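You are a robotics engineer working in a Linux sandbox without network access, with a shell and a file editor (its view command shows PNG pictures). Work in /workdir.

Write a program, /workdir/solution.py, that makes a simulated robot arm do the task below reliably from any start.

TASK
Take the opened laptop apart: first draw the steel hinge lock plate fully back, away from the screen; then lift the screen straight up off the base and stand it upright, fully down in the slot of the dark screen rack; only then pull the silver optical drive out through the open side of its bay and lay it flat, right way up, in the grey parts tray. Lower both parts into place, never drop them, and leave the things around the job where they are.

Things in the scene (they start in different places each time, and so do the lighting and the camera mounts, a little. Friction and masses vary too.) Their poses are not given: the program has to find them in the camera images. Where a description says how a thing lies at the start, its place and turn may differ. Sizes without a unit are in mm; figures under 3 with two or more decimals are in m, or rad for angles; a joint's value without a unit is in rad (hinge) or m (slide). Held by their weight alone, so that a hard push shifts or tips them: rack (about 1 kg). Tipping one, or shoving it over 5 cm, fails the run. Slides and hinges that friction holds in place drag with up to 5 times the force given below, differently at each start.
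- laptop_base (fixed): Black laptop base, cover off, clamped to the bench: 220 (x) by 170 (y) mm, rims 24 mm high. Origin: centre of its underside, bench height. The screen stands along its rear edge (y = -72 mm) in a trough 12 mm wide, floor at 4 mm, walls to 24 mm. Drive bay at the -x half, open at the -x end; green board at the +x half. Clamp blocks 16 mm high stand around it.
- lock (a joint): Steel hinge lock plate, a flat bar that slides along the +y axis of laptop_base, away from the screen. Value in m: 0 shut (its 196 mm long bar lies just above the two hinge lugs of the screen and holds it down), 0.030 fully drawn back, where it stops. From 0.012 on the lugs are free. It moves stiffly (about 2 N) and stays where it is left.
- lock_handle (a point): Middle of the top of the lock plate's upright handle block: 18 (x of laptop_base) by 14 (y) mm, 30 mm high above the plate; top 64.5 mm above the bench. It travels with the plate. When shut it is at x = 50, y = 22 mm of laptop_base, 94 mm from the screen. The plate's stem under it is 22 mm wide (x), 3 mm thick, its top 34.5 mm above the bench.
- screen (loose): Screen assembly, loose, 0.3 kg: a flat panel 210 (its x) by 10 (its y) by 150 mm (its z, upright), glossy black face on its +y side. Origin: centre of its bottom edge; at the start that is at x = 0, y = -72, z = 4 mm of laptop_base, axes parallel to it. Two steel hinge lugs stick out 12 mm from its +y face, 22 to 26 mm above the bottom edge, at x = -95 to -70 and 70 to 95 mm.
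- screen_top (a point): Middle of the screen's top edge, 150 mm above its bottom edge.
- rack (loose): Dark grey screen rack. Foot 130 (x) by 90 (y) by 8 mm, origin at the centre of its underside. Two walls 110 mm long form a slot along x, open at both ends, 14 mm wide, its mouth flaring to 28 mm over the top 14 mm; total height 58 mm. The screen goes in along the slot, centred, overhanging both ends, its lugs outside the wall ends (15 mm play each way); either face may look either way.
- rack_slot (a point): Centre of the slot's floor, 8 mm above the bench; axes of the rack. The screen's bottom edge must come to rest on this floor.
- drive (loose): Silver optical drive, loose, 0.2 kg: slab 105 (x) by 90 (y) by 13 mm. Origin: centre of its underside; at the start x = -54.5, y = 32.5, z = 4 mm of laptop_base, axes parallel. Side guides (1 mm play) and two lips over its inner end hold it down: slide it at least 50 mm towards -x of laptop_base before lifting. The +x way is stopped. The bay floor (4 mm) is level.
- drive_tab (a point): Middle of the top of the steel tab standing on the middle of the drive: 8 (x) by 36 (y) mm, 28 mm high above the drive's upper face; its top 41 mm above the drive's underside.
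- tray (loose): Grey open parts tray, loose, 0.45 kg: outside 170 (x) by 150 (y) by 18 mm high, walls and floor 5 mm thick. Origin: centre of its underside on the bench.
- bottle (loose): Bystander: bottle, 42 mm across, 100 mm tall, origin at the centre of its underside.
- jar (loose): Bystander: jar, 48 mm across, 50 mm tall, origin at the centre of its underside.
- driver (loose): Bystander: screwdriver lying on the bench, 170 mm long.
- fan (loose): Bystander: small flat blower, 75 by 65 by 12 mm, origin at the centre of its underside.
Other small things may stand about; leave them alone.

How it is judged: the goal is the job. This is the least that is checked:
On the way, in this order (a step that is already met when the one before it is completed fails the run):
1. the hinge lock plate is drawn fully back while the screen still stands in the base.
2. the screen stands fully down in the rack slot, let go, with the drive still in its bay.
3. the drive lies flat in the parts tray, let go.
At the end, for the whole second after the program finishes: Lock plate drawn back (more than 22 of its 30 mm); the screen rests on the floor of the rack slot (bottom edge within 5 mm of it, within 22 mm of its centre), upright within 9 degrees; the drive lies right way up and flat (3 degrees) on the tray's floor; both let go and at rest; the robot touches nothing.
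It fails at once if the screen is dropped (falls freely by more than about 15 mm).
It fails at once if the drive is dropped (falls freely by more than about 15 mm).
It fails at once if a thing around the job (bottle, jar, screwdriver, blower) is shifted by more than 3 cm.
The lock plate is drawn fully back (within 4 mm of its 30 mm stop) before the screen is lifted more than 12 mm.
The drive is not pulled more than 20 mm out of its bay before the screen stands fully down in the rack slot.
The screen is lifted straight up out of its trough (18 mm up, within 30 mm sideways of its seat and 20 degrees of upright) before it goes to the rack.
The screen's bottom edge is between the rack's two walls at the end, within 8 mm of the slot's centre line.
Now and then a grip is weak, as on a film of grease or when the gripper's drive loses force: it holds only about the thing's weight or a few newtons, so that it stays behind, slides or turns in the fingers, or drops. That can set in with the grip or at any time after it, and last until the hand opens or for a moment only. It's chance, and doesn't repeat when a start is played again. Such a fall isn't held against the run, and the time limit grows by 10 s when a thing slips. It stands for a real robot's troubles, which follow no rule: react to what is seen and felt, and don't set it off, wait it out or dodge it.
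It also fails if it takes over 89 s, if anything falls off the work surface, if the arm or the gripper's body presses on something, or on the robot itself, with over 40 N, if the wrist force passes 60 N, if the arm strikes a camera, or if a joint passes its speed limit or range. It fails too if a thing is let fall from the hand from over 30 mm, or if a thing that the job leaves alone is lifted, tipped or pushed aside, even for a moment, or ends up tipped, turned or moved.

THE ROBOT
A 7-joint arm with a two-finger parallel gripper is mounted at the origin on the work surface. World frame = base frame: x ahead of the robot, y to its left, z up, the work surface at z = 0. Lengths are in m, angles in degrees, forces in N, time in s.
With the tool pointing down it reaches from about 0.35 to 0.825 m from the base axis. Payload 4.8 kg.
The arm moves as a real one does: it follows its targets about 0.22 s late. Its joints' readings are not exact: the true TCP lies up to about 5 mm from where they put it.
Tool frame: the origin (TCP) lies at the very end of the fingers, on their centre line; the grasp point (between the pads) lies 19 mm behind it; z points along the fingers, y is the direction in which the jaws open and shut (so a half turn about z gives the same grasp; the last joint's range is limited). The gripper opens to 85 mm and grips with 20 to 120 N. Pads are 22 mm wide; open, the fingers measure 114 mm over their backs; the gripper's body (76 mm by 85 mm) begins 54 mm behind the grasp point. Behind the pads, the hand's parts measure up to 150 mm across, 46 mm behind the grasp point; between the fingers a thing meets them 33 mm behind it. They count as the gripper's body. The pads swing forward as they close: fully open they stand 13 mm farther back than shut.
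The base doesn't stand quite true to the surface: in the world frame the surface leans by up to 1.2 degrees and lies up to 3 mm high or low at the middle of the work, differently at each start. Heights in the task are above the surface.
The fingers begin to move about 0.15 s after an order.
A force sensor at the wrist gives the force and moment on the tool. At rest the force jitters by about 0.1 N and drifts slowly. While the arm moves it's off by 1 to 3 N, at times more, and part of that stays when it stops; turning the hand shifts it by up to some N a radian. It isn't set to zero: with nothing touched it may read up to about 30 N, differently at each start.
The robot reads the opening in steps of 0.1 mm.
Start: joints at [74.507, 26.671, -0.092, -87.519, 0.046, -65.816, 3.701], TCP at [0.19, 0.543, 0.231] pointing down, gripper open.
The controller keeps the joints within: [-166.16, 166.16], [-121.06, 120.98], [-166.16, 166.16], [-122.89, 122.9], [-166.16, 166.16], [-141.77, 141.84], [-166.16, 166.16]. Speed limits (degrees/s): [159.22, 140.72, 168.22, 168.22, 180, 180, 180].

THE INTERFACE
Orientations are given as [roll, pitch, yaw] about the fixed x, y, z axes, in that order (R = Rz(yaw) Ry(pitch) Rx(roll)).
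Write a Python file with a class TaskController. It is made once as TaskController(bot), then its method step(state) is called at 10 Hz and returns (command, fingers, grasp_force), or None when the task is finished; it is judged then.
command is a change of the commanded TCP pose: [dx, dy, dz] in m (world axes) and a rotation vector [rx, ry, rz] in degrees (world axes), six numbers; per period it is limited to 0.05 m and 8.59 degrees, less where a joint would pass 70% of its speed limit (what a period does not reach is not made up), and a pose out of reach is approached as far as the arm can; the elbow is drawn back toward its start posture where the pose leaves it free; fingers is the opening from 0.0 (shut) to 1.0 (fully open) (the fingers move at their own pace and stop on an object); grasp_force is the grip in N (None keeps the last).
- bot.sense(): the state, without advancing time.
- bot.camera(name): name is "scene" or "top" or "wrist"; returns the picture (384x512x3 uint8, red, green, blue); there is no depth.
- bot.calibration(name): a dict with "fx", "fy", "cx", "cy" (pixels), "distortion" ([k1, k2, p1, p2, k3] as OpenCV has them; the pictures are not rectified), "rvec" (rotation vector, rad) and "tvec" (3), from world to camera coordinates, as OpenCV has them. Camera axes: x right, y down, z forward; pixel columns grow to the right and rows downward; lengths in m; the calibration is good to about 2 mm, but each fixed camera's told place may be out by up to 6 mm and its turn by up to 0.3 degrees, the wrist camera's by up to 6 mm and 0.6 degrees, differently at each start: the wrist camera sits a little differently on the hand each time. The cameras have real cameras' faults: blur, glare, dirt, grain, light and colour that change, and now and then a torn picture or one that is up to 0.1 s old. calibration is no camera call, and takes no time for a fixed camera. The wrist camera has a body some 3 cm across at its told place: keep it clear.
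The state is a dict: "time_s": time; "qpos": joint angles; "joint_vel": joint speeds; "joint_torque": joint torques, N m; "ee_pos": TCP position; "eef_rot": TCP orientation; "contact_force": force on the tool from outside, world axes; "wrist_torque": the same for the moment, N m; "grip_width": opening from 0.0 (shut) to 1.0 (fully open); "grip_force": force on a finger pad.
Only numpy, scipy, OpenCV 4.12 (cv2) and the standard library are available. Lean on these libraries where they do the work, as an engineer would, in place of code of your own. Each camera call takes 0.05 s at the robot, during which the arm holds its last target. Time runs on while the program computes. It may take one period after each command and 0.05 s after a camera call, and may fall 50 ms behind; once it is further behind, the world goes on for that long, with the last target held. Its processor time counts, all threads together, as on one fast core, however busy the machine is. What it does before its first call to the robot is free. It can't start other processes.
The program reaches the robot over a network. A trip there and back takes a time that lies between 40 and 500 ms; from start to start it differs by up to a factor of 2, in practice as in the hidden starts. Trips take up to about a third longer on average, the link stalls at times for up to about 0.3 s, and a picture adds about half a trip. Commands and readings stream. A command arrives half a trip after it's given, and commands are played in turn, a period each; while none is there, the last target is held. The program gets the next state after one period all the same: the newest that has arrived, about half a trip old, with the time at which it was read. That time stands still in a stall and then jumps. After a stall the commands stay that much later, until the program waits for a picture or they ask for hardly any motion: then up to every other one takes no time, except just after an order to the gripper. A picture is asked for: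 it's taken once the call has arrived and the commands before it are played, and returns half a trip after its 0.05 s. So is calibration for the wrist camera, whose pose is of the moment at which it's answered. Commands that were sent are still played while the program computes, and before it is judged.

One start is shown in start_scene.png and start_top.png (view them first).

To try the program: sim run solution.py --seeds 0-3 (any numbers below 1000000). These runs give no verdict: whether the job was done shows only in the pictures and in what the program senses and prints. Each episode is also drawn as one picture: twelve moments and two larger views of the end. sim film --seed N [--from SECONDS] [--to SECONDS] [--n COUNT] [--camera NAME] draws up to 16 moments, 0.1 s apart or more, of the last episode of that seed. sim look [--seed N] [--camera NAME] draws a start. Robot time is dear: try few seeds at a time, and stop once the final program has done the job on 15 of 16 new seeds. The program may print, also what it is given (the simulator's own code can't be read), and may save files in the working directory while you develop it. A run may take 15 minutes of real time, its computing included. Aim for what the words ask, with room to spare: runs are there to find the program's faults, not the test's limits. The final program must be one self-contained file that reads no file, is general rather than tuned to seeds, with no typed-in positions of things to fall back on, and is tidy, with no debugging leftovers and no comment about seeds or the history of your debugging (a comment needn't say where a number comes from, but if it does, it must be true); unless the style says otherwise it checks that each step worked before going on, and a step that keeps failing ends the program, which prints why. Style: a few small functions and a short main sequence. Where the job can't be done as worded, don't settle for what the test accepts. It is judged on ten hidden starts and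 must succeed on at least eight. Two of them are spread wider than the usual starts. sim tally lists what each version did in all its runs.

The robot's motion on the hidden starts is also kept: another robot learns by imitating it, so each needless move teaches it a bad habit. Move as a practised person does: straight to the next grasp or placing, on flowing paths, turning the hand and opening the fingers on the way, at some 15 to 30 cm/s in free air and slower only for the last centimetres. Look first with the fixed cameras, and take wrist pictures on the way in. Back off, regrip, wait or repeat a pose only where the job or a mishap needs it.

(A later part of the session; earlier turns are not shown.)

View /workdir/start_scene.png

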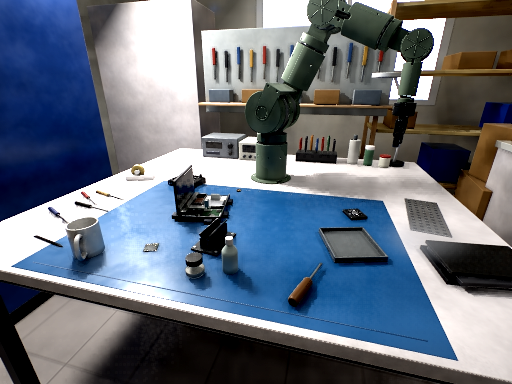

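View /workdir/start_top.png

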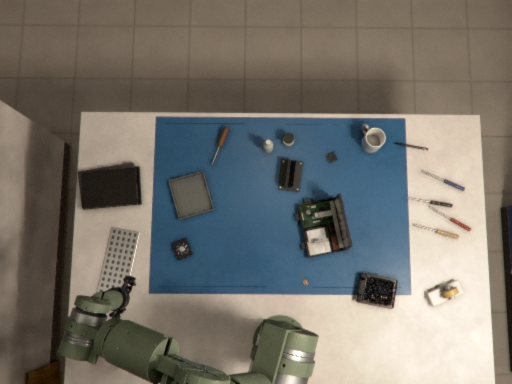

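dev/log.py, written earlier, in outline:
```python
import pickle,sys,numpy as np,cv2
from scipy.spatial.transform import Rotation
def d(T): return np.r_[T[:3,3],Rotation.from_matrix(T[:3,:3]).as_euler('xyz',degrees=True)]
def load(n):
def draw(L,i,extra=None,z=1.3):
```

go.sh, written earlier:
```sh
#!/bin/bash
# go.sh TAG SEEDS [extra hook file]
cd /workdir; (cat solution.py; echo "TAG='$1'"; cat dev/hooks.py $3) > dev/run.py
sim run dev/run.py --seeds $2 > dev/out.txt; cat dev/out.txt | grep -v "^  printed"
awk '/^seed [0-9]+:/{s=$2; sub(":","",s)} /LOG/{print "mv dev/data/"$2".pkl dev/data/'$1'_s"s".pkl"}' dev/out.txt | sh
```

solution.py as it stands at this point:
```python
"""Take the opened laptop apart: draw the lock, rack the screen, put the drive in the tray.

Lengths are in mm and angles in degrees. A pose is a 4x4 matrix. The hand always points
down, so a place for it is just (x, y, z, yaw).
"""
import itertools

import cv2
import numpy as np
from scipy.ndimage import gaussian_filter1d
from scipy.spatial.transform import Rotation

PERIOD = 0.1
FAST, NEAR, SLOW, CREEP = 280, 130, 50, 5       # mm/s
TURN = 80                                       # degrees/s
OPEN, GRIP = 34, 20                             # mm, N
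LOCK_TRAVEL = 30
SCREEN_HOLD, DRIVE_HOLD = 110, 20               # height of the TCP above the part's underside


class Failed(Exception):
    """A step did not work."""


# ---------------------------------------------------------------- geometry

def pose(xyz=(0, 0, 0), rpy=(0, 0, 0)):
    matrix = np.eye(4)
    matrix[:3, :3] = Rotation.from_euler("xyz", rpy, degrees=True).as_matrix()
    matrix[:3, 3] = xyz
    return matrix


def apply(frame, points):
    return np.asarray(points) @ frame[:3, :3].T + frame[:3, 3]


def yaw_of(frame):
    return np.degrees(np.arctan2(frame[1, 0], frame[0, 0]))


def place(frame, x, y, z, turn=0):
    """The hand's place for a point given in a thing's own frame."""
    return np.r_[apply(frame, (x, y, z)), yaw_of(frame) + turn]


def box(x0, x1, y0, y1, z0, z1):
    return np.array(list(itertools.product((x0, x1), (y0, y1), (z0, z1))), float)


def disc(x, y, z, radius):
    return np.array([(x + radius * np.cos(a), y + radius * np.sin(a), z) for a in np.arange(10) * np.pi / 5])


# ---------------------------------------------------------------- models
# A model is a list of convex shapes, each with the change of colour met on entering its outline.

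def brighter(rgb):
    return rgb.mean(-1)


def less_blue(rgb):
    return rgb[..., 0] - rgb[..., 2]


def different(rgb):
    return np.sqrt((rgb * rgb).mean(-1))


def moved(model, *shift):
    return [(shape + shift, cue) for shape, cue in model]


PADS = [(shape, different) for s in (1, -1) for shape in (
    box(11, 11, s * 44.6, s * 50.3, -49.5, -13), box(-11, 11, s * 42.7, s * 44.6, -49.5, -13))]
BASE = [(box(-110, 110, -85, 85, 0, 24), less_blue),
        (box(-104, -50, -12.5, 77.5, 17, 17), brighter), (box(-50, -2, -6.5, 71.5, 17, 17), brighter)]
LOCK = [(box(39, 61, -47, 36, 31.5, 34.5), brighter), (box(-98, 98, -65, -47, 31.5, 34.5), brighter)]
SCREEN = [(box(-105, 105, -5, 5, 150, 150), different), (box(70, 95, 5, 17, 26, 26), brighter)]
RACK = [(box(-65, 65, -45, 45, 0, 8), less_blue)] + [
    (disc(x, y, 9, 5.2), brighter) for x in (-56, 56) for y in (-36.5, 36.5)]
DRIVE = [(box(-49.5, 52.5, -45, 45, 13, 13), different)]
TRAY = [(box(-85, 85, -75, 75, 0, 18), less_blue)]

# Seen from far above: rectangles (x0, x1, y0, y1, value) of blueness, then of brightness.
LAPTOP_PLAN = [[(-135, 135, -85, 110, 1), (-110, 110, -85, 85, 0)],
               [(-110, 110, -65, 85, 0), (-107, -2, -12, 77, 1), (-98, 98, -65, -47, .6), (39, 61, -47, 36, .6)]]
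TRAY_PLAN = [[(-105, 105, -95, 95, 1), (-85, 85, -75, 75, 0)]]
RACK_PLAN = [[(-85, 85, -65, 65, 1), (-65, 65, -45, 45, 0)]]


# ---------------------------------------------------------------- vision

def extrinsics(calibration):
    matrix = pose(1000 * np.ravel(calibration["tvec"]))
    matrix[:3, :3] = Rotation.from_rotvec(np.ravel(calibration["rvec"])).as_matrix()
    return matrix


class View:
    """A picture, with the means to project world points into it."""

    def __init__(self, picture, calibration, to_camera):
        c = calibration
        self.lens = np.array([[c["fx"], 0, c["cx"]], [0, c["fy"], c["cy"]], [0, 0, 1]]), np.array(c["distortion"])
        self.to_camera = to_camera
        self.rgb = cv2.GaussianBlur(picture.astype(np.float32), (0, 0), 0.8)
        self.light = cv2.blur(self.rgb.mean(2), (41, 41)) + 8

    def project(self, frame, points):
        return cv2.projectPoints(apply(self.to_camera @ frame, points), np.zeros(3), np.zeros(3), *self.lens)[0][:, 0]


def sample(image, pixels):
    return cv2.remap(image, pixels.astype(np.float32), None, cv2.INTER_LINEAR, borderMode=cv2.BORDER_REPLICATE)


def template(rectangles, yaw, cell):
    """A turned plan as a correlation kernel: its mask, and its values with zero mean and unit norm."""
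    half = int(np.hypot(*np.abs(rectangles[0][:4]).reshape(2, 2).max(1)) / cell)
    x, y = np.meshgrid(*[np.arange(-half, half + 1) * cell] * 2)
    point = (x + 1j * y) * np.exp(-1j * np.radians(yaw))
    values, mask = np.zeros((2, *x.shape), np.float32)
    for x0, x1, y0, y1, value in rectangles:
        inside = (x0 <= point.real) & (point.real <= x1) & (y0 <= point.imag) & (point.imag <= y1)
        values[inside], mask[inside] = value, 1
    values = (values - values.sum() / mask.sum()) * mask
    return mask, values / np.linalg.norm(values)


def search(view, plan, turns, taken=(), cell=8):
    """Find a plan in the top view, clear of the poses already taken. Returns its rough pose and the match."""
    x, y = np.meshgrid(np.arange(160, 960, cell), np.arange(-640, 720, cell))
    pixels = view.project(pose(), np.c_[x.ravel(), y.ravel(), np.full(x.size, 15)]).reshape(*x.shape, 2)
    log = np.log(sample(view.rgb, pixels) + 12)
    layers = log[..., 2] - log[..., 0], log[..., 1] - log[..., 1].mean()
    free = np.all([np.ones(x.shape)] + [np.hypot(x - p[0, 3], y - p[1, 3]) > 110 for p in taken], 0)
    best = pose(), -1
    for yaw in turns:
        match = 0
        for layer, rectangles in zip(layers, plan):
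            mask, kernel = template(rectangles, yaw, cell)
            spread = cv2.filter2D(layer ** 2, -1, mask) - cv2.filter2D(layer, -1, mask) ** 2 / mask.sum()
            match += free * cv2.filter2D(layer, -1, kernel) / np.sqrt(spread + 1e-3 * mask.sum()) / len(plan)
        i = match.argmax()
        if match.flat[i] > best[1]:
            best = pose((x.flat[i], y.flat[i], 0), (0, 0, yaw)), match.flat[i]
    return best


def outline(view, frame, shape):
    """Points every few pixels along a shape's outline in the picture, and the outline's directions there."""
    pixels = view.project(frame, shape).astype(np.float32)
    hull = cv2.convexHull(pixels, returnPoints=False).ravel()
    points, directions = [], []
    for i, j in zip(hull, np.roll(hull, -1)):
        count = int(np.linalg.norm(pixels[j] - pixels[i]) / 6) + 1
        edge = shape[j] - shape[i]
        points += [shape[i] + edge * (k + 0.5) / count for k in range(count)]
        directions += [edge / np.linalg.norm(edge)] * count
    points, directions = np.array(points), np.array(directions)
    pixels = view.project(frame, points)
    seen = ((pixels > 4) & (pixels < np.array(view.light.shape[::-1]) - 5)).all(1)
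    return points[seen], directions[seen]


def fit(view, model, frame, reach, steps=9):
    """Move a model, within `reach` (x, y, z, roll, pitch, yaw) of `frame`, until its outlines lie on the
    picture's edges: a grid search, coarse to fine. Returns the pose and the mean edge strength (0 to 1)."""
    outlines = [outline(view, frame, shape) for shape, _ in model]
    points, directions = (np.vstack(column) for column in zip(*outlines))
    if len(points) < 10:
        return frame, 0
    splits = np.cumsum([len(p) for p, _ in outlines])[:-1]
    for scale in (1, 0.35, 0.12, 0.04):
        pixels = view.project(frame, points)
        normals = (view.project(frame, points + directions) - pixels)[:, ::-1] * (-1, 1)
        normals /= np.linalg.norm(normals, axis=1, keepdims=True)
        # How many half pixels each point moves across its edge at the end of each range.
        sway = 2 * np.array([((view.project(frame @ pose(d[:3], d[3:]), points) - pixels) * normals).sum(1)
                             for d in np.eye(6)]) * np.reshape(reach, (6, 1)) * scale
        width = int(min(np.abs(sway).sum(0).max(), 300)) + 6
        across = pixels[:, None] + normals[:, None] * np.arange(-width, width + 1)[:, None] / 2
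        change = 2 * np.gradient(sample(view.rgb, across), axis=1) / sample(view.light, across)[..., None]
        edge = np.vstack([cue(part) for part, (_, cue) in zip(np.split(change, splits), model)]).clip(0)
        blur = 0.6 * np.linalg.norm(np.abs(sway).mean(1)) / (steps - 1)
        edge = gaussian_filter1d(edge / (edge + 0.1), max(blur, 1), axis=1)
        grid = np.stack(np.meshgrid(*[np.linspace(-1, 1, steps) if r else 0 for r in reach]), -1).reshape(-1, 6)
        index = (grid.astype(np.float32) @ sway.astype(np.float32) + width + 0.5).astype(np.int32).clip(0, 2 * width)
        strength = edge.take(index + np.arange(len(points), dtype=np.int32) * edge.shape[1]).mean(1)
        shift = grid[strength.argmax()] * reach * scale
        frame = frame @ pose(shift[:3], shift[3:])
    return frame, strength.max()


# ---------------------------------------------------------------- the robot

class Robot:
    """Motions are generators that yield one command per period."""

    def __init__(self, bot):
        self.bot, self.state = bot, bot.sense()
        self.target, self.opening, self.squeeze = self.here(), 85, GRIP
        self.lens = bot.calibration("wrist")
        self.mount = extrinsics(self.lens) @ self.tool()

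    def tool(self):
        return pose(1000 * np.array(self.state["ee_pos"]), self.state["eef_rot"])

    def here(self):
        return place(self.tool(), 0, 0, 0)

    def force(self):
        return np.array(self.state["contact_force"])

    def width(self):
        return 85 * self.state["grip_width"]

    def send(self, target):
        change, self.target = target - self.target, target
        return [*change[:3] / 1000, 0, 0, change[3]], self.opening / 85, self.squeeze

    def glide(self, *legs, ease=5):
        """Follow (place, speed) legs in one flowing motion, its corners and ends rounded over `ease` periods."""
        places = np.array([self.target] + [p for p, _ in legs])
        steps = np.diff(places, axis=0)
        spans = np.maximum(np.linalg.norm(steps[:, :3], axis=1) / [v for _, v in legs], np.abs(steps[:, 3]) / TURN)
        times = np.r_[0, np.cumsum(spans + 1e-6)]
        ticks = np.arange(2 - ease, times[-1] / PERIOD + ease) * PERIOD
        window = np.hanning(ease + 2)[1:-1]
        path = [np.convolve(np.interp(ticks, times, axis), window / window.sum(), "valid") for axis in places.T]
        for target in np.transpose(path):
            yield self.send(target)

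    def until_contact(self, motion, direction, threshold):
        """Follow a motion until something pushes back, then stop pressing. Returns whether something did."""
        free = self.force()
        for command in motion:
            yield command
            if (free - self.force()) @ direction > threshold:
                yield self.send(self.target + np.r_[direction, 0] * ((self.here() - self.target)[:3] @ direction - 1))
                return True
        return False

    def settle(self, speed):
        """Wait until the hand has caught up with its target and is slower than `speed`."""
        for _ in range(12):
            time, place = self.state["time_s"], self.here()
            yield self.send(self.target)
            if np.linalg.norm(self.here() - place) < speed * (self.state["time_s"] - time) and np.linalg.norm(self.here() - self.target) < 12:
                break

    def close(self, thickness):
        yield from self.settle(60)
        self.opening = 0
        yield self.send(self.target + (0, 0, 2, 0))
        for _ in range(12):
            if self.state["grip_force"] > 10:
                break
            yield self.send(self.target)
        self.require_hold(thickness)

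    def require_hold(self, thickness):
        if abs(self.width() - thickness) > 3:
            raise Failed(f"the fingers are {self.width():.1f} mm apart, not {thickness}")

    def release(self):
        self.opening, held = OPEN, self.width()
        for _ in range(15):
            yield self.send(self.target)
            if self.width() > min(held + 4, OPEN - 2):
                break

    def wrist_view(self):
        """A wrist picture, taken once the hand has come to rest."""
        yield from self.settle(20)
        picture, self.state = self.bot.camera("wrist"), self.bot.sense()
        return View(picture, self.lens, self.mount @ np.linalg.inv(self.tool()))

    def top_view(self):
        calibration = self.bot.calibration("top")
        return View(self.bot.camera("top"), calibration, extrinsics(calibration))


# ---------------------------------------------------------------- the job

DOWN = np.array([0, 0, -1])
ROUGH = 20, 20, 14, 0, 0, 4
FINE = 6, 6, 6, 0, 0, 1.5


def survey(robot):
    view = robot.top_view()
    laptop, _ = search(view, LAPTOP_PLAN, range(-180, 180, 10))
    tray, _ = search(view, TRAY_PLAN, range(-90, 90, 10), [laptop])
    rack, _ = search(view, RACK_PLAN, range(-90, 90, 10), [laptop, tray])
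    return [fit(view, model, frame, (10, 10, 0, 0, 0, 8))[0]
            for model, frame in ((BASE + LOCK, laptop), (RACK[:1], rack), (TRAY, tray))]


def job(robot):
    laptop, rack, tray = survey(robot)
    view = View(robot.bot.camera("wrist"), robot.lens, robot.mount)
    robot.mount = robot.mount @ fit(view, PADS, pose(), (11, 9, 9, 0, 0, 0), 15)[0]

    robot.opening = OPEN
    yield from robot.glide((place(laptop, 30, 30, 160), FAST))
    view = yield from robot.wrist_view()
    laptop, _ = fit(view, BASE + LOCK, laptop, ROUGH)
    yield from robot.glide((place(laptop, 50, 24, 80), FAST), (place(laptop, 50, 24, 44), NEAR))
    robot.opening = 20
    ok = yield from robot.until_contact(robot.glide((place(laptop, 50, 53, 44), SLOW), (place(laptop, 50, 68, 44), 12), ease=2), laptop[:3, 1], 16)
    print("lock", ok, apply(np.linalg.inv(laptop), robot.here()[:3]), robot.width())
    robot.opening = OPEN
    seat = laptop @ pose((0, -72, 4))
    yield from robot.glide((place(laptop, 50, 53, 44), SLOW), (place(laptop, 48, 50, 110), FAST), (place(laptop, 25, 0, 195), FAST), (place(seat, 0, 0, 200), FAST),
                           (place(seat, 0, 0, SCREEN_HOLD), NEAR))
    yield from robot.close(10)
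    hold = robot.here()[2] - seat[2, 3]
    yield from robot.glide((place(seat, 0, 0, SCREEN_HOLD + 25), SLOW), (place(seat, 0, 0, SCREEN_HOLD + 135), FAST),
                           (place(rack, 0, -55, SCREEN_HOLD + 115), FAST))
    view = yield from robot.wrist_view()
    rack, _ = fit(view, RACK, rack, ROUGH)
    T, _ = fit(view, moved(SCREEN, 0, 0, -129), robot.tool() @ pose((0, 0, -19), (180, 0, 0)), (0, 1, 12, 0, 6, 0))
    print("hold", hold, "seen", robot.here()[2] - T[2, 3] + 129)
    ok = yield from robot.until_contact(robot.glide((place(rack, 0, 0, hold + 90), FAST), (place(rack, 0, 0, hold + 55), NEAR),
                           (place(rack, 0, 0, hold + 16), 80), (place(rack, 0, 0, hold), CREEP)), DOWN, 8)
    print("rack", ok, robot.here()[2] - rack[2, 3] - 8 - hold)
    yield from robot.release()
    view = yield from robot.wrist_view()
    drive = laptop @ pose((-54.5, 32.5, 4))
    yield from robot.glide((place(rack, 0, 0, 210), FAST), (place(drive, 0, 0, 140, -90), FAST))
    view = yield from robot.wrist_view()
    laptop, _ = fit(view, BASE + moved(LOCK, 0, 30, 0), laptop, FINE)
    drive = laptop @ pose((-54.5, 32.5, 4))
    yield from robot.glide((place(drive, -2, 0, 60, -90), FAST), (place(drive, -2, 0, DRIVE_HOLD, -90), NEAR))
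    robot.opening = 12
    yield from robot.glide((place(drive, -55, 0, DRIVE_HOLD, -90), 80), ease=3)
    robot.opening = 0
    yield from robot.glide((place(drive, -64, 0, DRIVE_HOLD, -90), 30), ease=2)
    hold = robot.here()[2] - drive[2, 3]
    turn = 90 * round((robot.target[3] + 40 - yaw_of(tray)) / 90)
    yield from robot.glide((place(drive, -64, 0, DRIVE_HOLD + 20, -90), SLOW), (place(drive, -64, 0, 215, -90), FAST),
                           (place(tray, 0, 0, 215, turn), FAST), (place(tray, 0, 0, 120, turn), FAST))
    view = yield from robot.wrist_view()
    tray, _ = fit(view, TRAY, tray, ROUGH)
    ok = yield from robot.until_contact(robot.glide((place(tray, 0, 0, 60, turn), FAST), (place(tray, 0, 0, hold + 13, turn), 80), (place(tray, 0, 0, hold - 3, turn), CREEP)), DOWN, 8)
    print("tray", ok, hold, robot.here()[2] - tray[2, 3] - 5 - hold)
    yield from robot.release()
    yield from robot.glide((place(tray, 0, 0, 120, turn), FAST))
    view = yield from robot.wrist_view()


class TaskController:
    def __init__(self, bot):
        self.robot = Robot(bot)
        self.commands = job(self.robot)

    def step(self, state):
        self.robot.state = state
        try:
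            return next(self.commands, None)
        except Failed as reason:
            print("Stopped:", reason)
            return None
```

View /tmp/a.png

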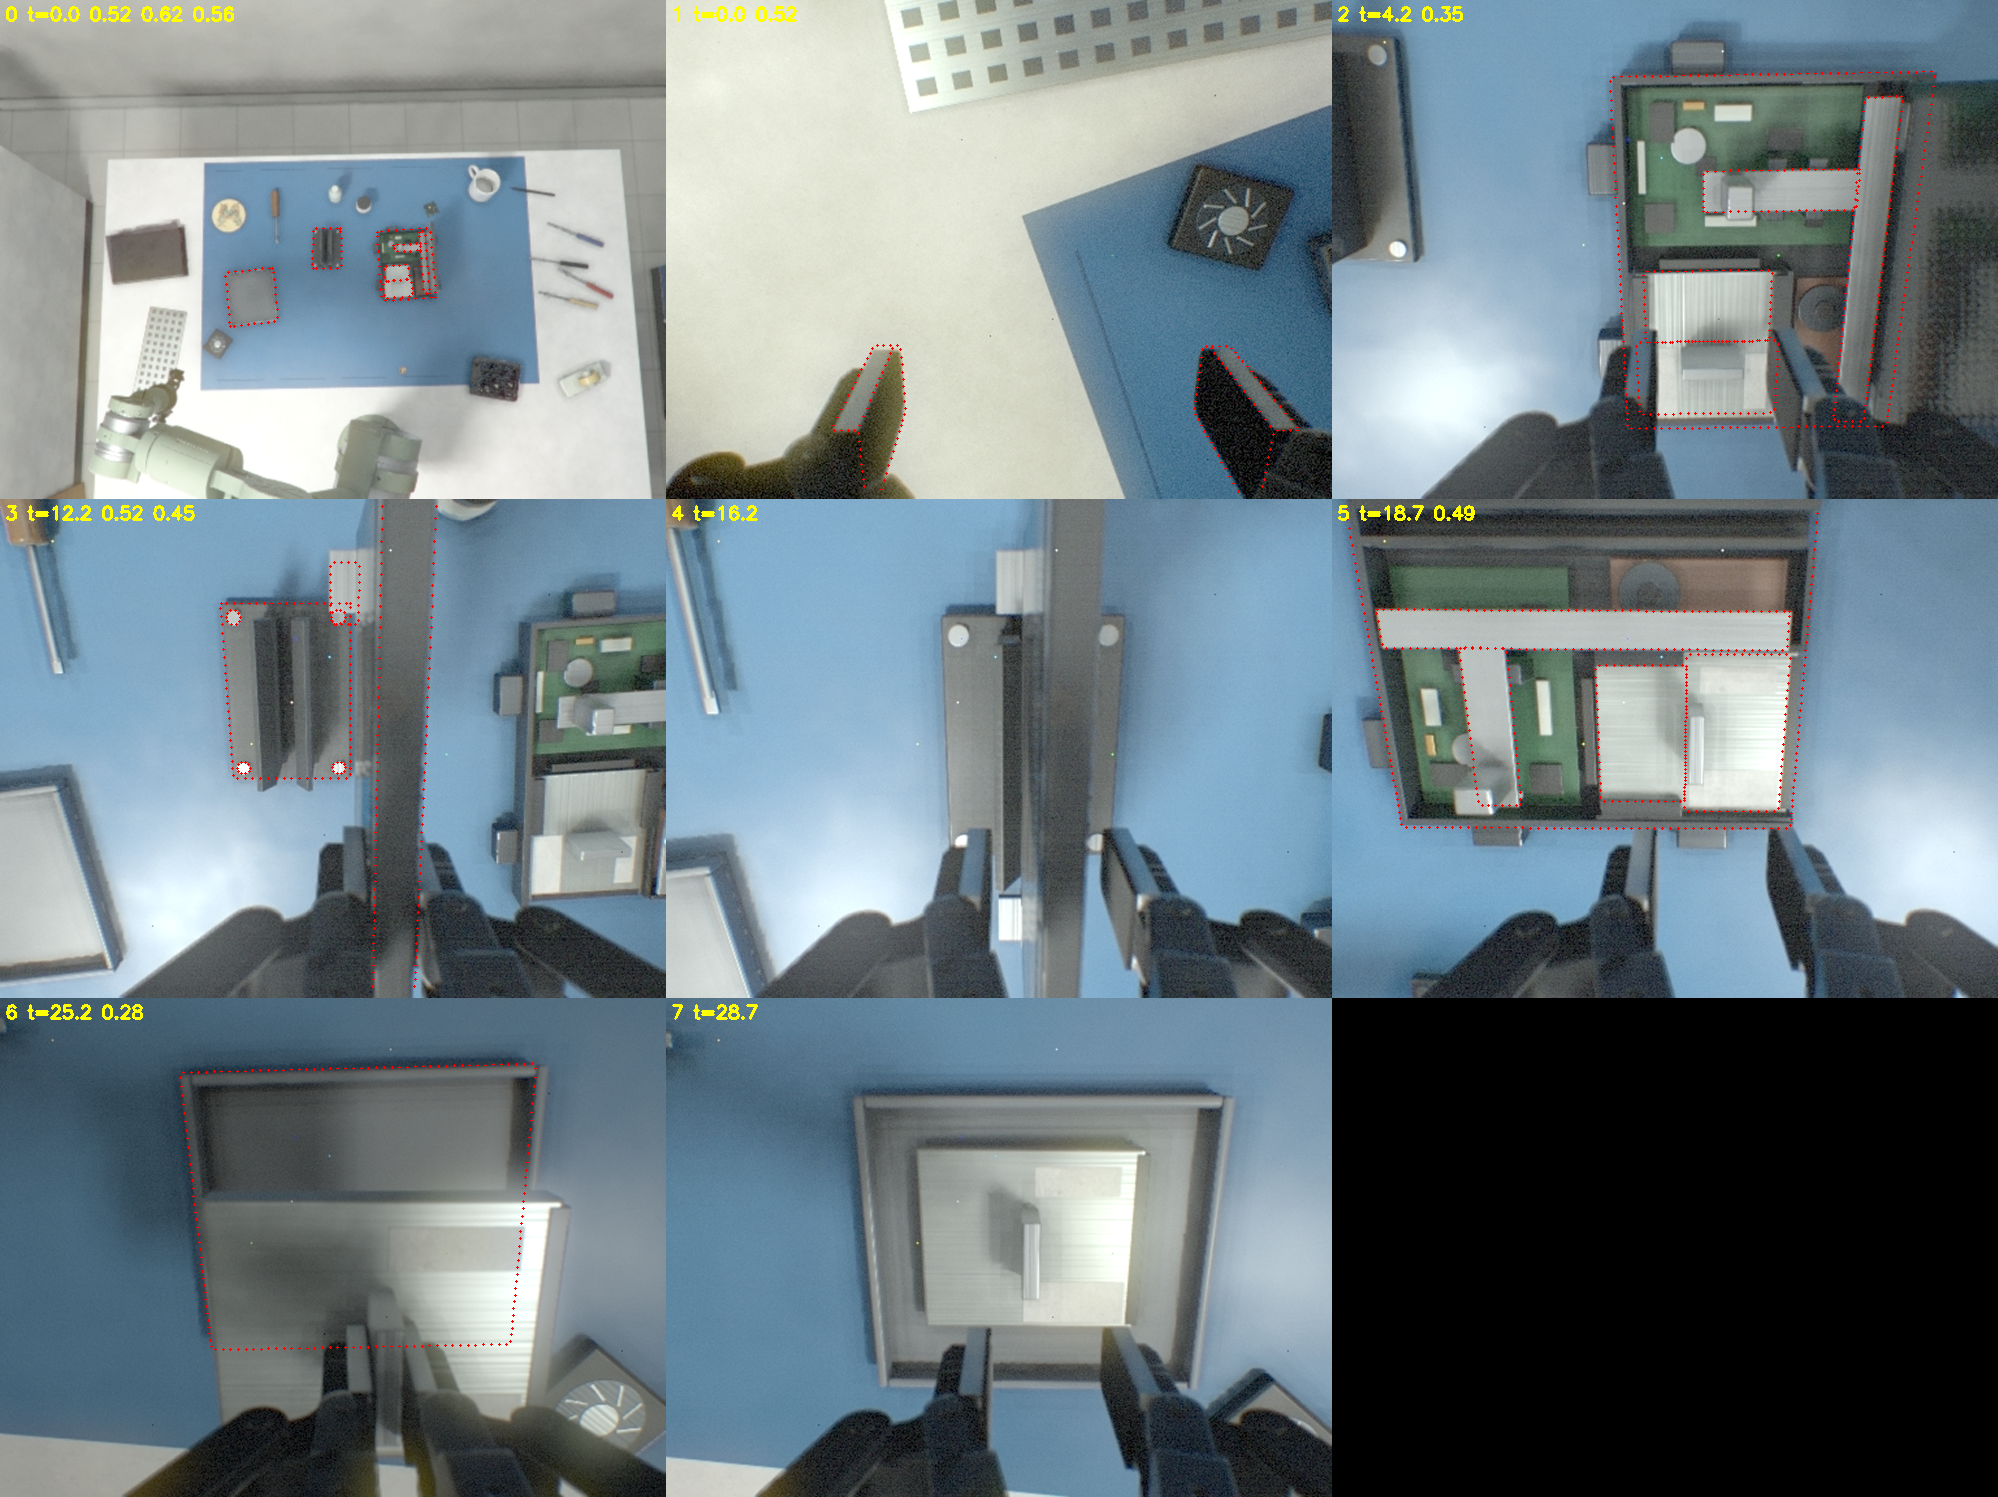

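```bash
cd /workdir; python3 - <<'E'
s=open('solution.py').read()
s=s.replace('''TRAY = [(box(-85, 85, -75, 75, 0, 18), less_blue)]''','''TRAY = [(box(-85, 85, -75, 75, 0, 18), less_blue), (box(-85, 85, -75, 75, 18, 18), different),
        (box(-80, 80, -70, 70, 18, 18), different)]''')
s=s.replace("110, 20  ","110, 24  ").replace(", 44)",", 47)").replace("50, 53, 47), SLOW), (place(laptop, 50, 68, 47), 12)","50, 55, 47), SLOW), (place(laptop, 50, 70, 47), 8)")
s=s.replace("(TRAY, tray))]","(TRAY[:1], tray))]")
s=s.replace('''(41, 41)) + 8
''','''(41, 41)) + 8
        self.clear = np.ones(picture.shape[:2], np.uint8)
''')
s=s.replace('''*self.lens)[0][:, 0]
''','''*self.lens)[0][:, 0]

    def hide(self, frame, shape):
        """Leave what lies behind a shape out of later fits."""
        cv2.fillConvexPoly(self.clear, cv2.convexHull(self.project(frame, shape).astype(np.int32)), 0)
''')
s=s.replace('''    pixels = view.project(frame, points)
    seen = ((pixels > 4) & (pixels < np.array(view.light.shape[::-1]) - 5)).all(1)
''','''    seen = cv2.remap(view.clear, view.project(frame, points)[None].astype(np.float32), None, cv2.INTER_NEAREST)[0] > 0
''')
s=s.replace('''    tray, _ = fit(view, TRAY, tray, ROUGH)
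''','''    T, _ = fit(view, DRIVE, robot.tool() @ pose((0, 0, DRIVE_HOLD), (180, 0, 90)), (2, 8, 12, 3, 0, 0))
    print("drive hold", hold, "seen", robot.here()[2] - T[2, 3])
    hold = robot.here()[2] - T[2, 3]
    view.hide(T, box(-57, 57, -50, 50, 0, 13))
    tray, _ = fit(view, TRAY, tray, ROUGH)
''')
s=s.replace("DRIVE = [(box(-49.5, 52.5, -45, 45, 13, 13), different)]","DRIVE = [(box(-49.5, 52.5, -45, 45, 13, 13), brighter)]")
open('solution.py','w').write(s)
E
cat > dev/t2.py <<'E'
from log import *
L=load('b_s1');F=L['fits']
def V(i): return S.View(*L['pics'][i][:3])
mount=L['pics'][1][2]@F[3][4];ex=[]
v=V(6);tool=np.linalg.inv(v.to_camera)@mount
T0=tool@S.pose((0,0,20),(180,0,90));T,q=S.fit(v,S.DRIVE,T0,(2,8,12,3,0,0));print(d(np.linalg.inv(T0)@T),q);ex.append((6,S.DRIVE,0,0,T,q))
v.hide(T,S.box(-57,57,-50,50,0,13));T,q=S.fit(v,S.TRAY,F[-1][2],S.ROUGH);print(d(T),q);ex.append((6,S.TRAY,0,0,T,q))
v=V(7);T,q=S.fit(v,S.TRAY,F[-1][2],S.ROUGH);print(d(T),q);ex.append((7,S.TRAY,0,0,T,q))
T,q=S.fit(v,S.DRIVE,T@S.pose((0,0,5)),S.ROUGH);print(d(T),q);ex.append((7,S.DRIVE,0,0,T,q))
sheet([draw(L,i,ex,z=2) for i in (6,7)],n=2)
E
python3 dev/t2.py
```

View /tmp/a.png

```text
[-1.9  1.0 -0.6 -2.7  0.0 -0.0] 0.37068808
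[479.7 372.1  -9.4   0.0   0.0   6.8] 0.48201934
[476.7 371.9  -0.9   0.0   0.0   6.6] 0.45722967
[482.5 366.9   1.5   0.0   0.0   6.5] 0.644585
```

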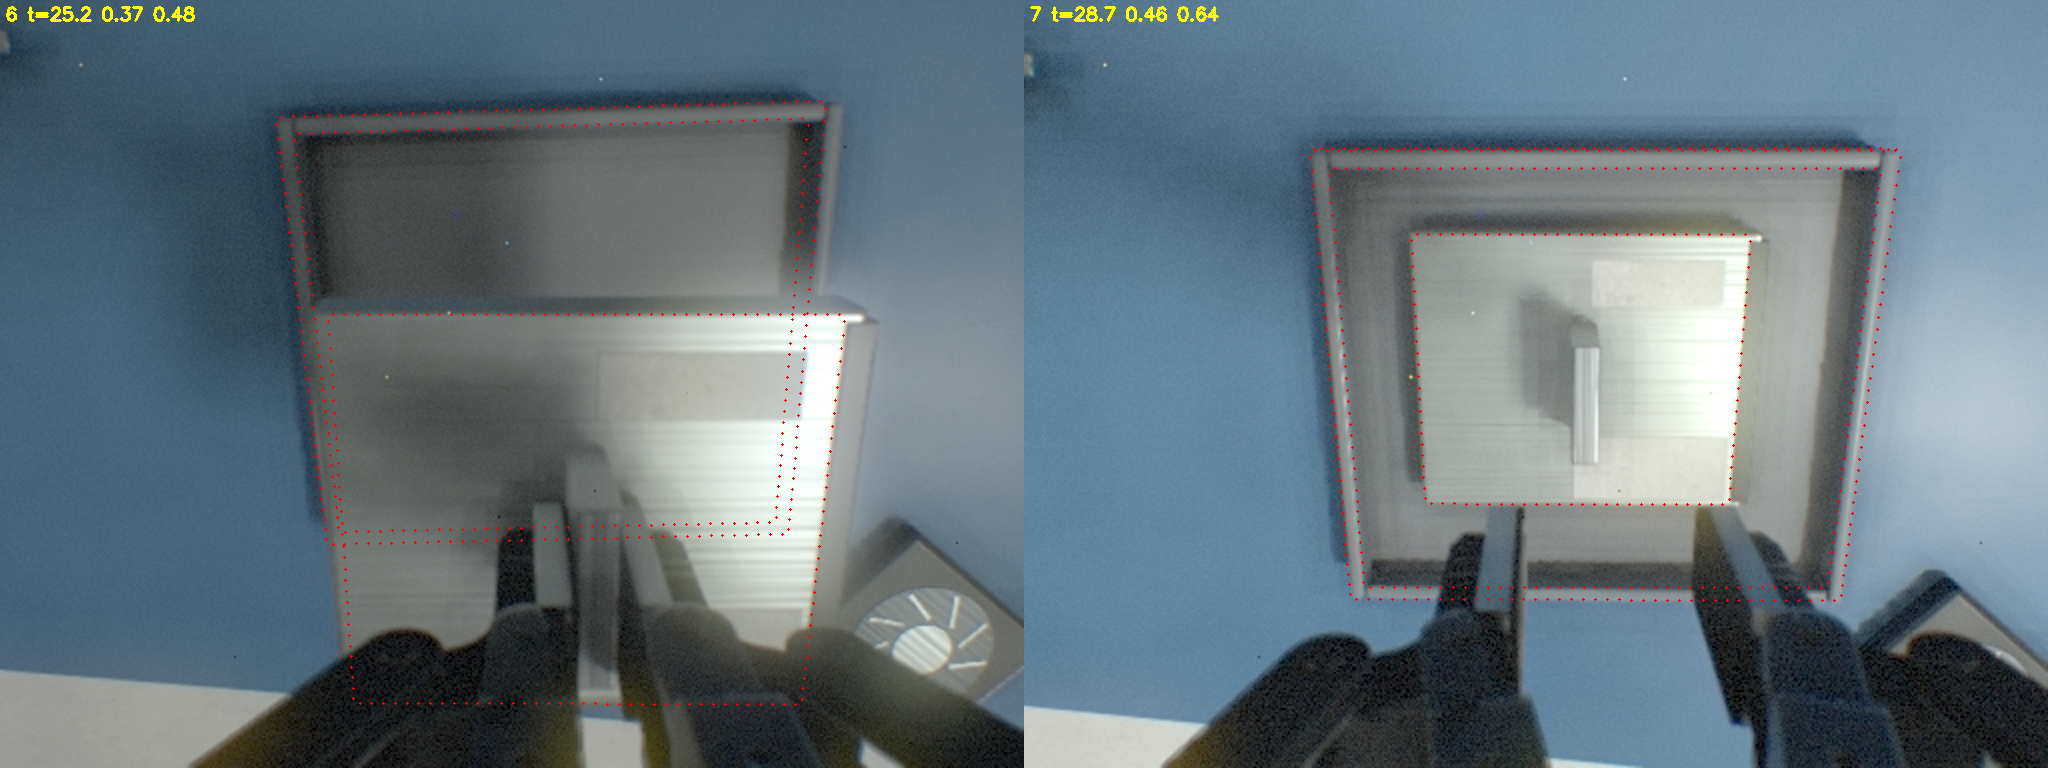

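```bash
cd /workdir; python3 - <<'E'
s=open('solution.py').read()
s=s.replace('''(box(-80, 80, -70, 70, 18, 18), different)]''','''(box(-80, 80, -70, 70, 18, 18), different), (box(-80, 80, -70, 70, 5, 5), different)]''')
s=s.replace("(place(tray, 0, 0, hold + 13, turn), 80), (place(tray, 0, 0, hold - 3, turn), CREEP)","(place(tray, 0, 0, hold + 17, turn), 80), (place(tray, 0, 0, hold + 9, turn), 12), (place(tray, 0, 0, hold - 9, turn), CREEP)")
s=s.replace("(place(rack, 0, 0, hold + 16), 80), (place(rack, 0, 0, hold), CREEP)","(place(rack, 0, 0, hold + 20), 80), (place(rack, 0, 0, hold + 12), 12), (place(rack, 0, 0, hold - 2), CREEP)")
open('solution.py','w').write(s)
E
python3 dev/t2.py; dev/go.sh c 2-7
```

```text
[-1.9  1.0 -0.6 -2.7  0.0 -0.0] 0.37068808
[480.1 372.4 -10.1   0.0   0.0   6.7] 0.48488754
[476.4 372.1  -0.8   0.0   0.0   6.6] 0.4111459
[482.4 367.2   1.2   0.0   0.0   6.5] 0.6427132
seed 2: stopped at 26.42 s: the force at the wrist passed 60 N (26.42 s, 0.58 s of it while the program computed)
  peaks (forces smoothed over 0.04 s; joint_speed as a share of its limit): {'wrist_N': 60.88, 'joint_speed': 0.23}
    LOG c_48175
    lock True [47.70875098 53.6921389  45.84599092] 20.065573770491802
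    hold 111.18140143932027 seen 113.26997993093184
    rack True 6.6942761477034765
    drive hold 24.727282964607138 seen 15.075618402626986
seed 3: stopped at 26.97 s: the force at the wrist passed 60 N (26.97 s, 0.62 s of it while the program computed)
  peaks (forces smoothed over 0.04 s; joint_speed as a share of its limit): {'wrist_N': 60.53, 'joint_speed': 0.32}
    LOG c_580821
    lock True [49.05633988 51.49751279 47.43179465] 20.065573770491802
    hold 110.56600585527784 seen 107.60059933748084
    rack True 2.863042803268314
    drive hold 24.602426827005168 seen 18.072292680913307
seed 4: ran (32.15 s, 0.54 s of it while the program computed)
  peaks (forces smoothed over 0.04 s; joint_speed as a share of its limit): {'wrist_N': 34.32, 'joint_speed': 0.28}
    LOG c_1452299
    lock True [50.16076927 52.47474063 48.25908834] 20.065573770491802
    hold 111.52266486637657 seen 113.44833290165082
    rack True 1.2526162949200597
    drive hold 24.690173241514916 seen 32.53306788775468
    tray True 32.53306788775468 -9.21241024206724
seed 5: ran (32.81 s, 0.59 s of it while the program computed)
  peaks (forces smoothed over 0.04 s; joint_speed as a share of its limit): {'wrist_N': 35.82, 'joint_speed': 0.23}
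    LOG c_276265
    lock True [48.24854428 52.32239553 45.69766624] 20.065573770491802
    hold 111.25880791896351 seen 112.96988730087361
    rack True 4.807206109148822
    drive hold 24.693779051114813 seen 24.70544577593658
    tray True 24.70544577593658 -6.034861190036246
seed 6: ran (32.07 s, 0.66 s of it while the program computed)
  peaks (forces smoothed over 0.04 s; joint_speed as a share of its limit): {'wrist_N': 33.9, 'joint_speed': 0.23}
    LOG c_635674
    lock True [48.72293733 52.92595061 46.1516543 ] 20.065573770491802
    hold 111.5054267184641 seen 112.87989510511562
    rack True 2.401983894142731
    drive hold 24.682791109896726 seen 34.65083628440598
    tray True 34.65083628440598 2.911014067068905
seed 7: ran (33.48 s, 0.57 s of it while the program computed)
  peaks (forces smoothed over 0.04 s; joint_speed as a share of its limit): {'wrist_N': 38.05, 'joint_speed': 0.23}
    LOG c_344161
    lock True [49.62627401 52.94265338 48.03372546] 20.065573770491802
    hold 110.83080494639873 seen 109.1899622149453
    rack True 0.7524015883219448
    drive hold 24.52802909153222 seen 29.417664141876756
    tray False 29.417664141876756 -12.90572225063983
seed 2 drawn, picture: /workdir/pics/film_16_2.png
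seed 3 drawn, picture: /workdir/pics/film_16_3.png
seed 4 drawn, picture: /workdir/pics/film_16_4.png
seed 5 drawn, picture: /workdir/pics/film_16_5.png
seed 6 drawn, picture: /workdir/pics/film_16_6.png
seed 7 drawn, picture: /workdir/pics/film_16_7.png
6 run
```

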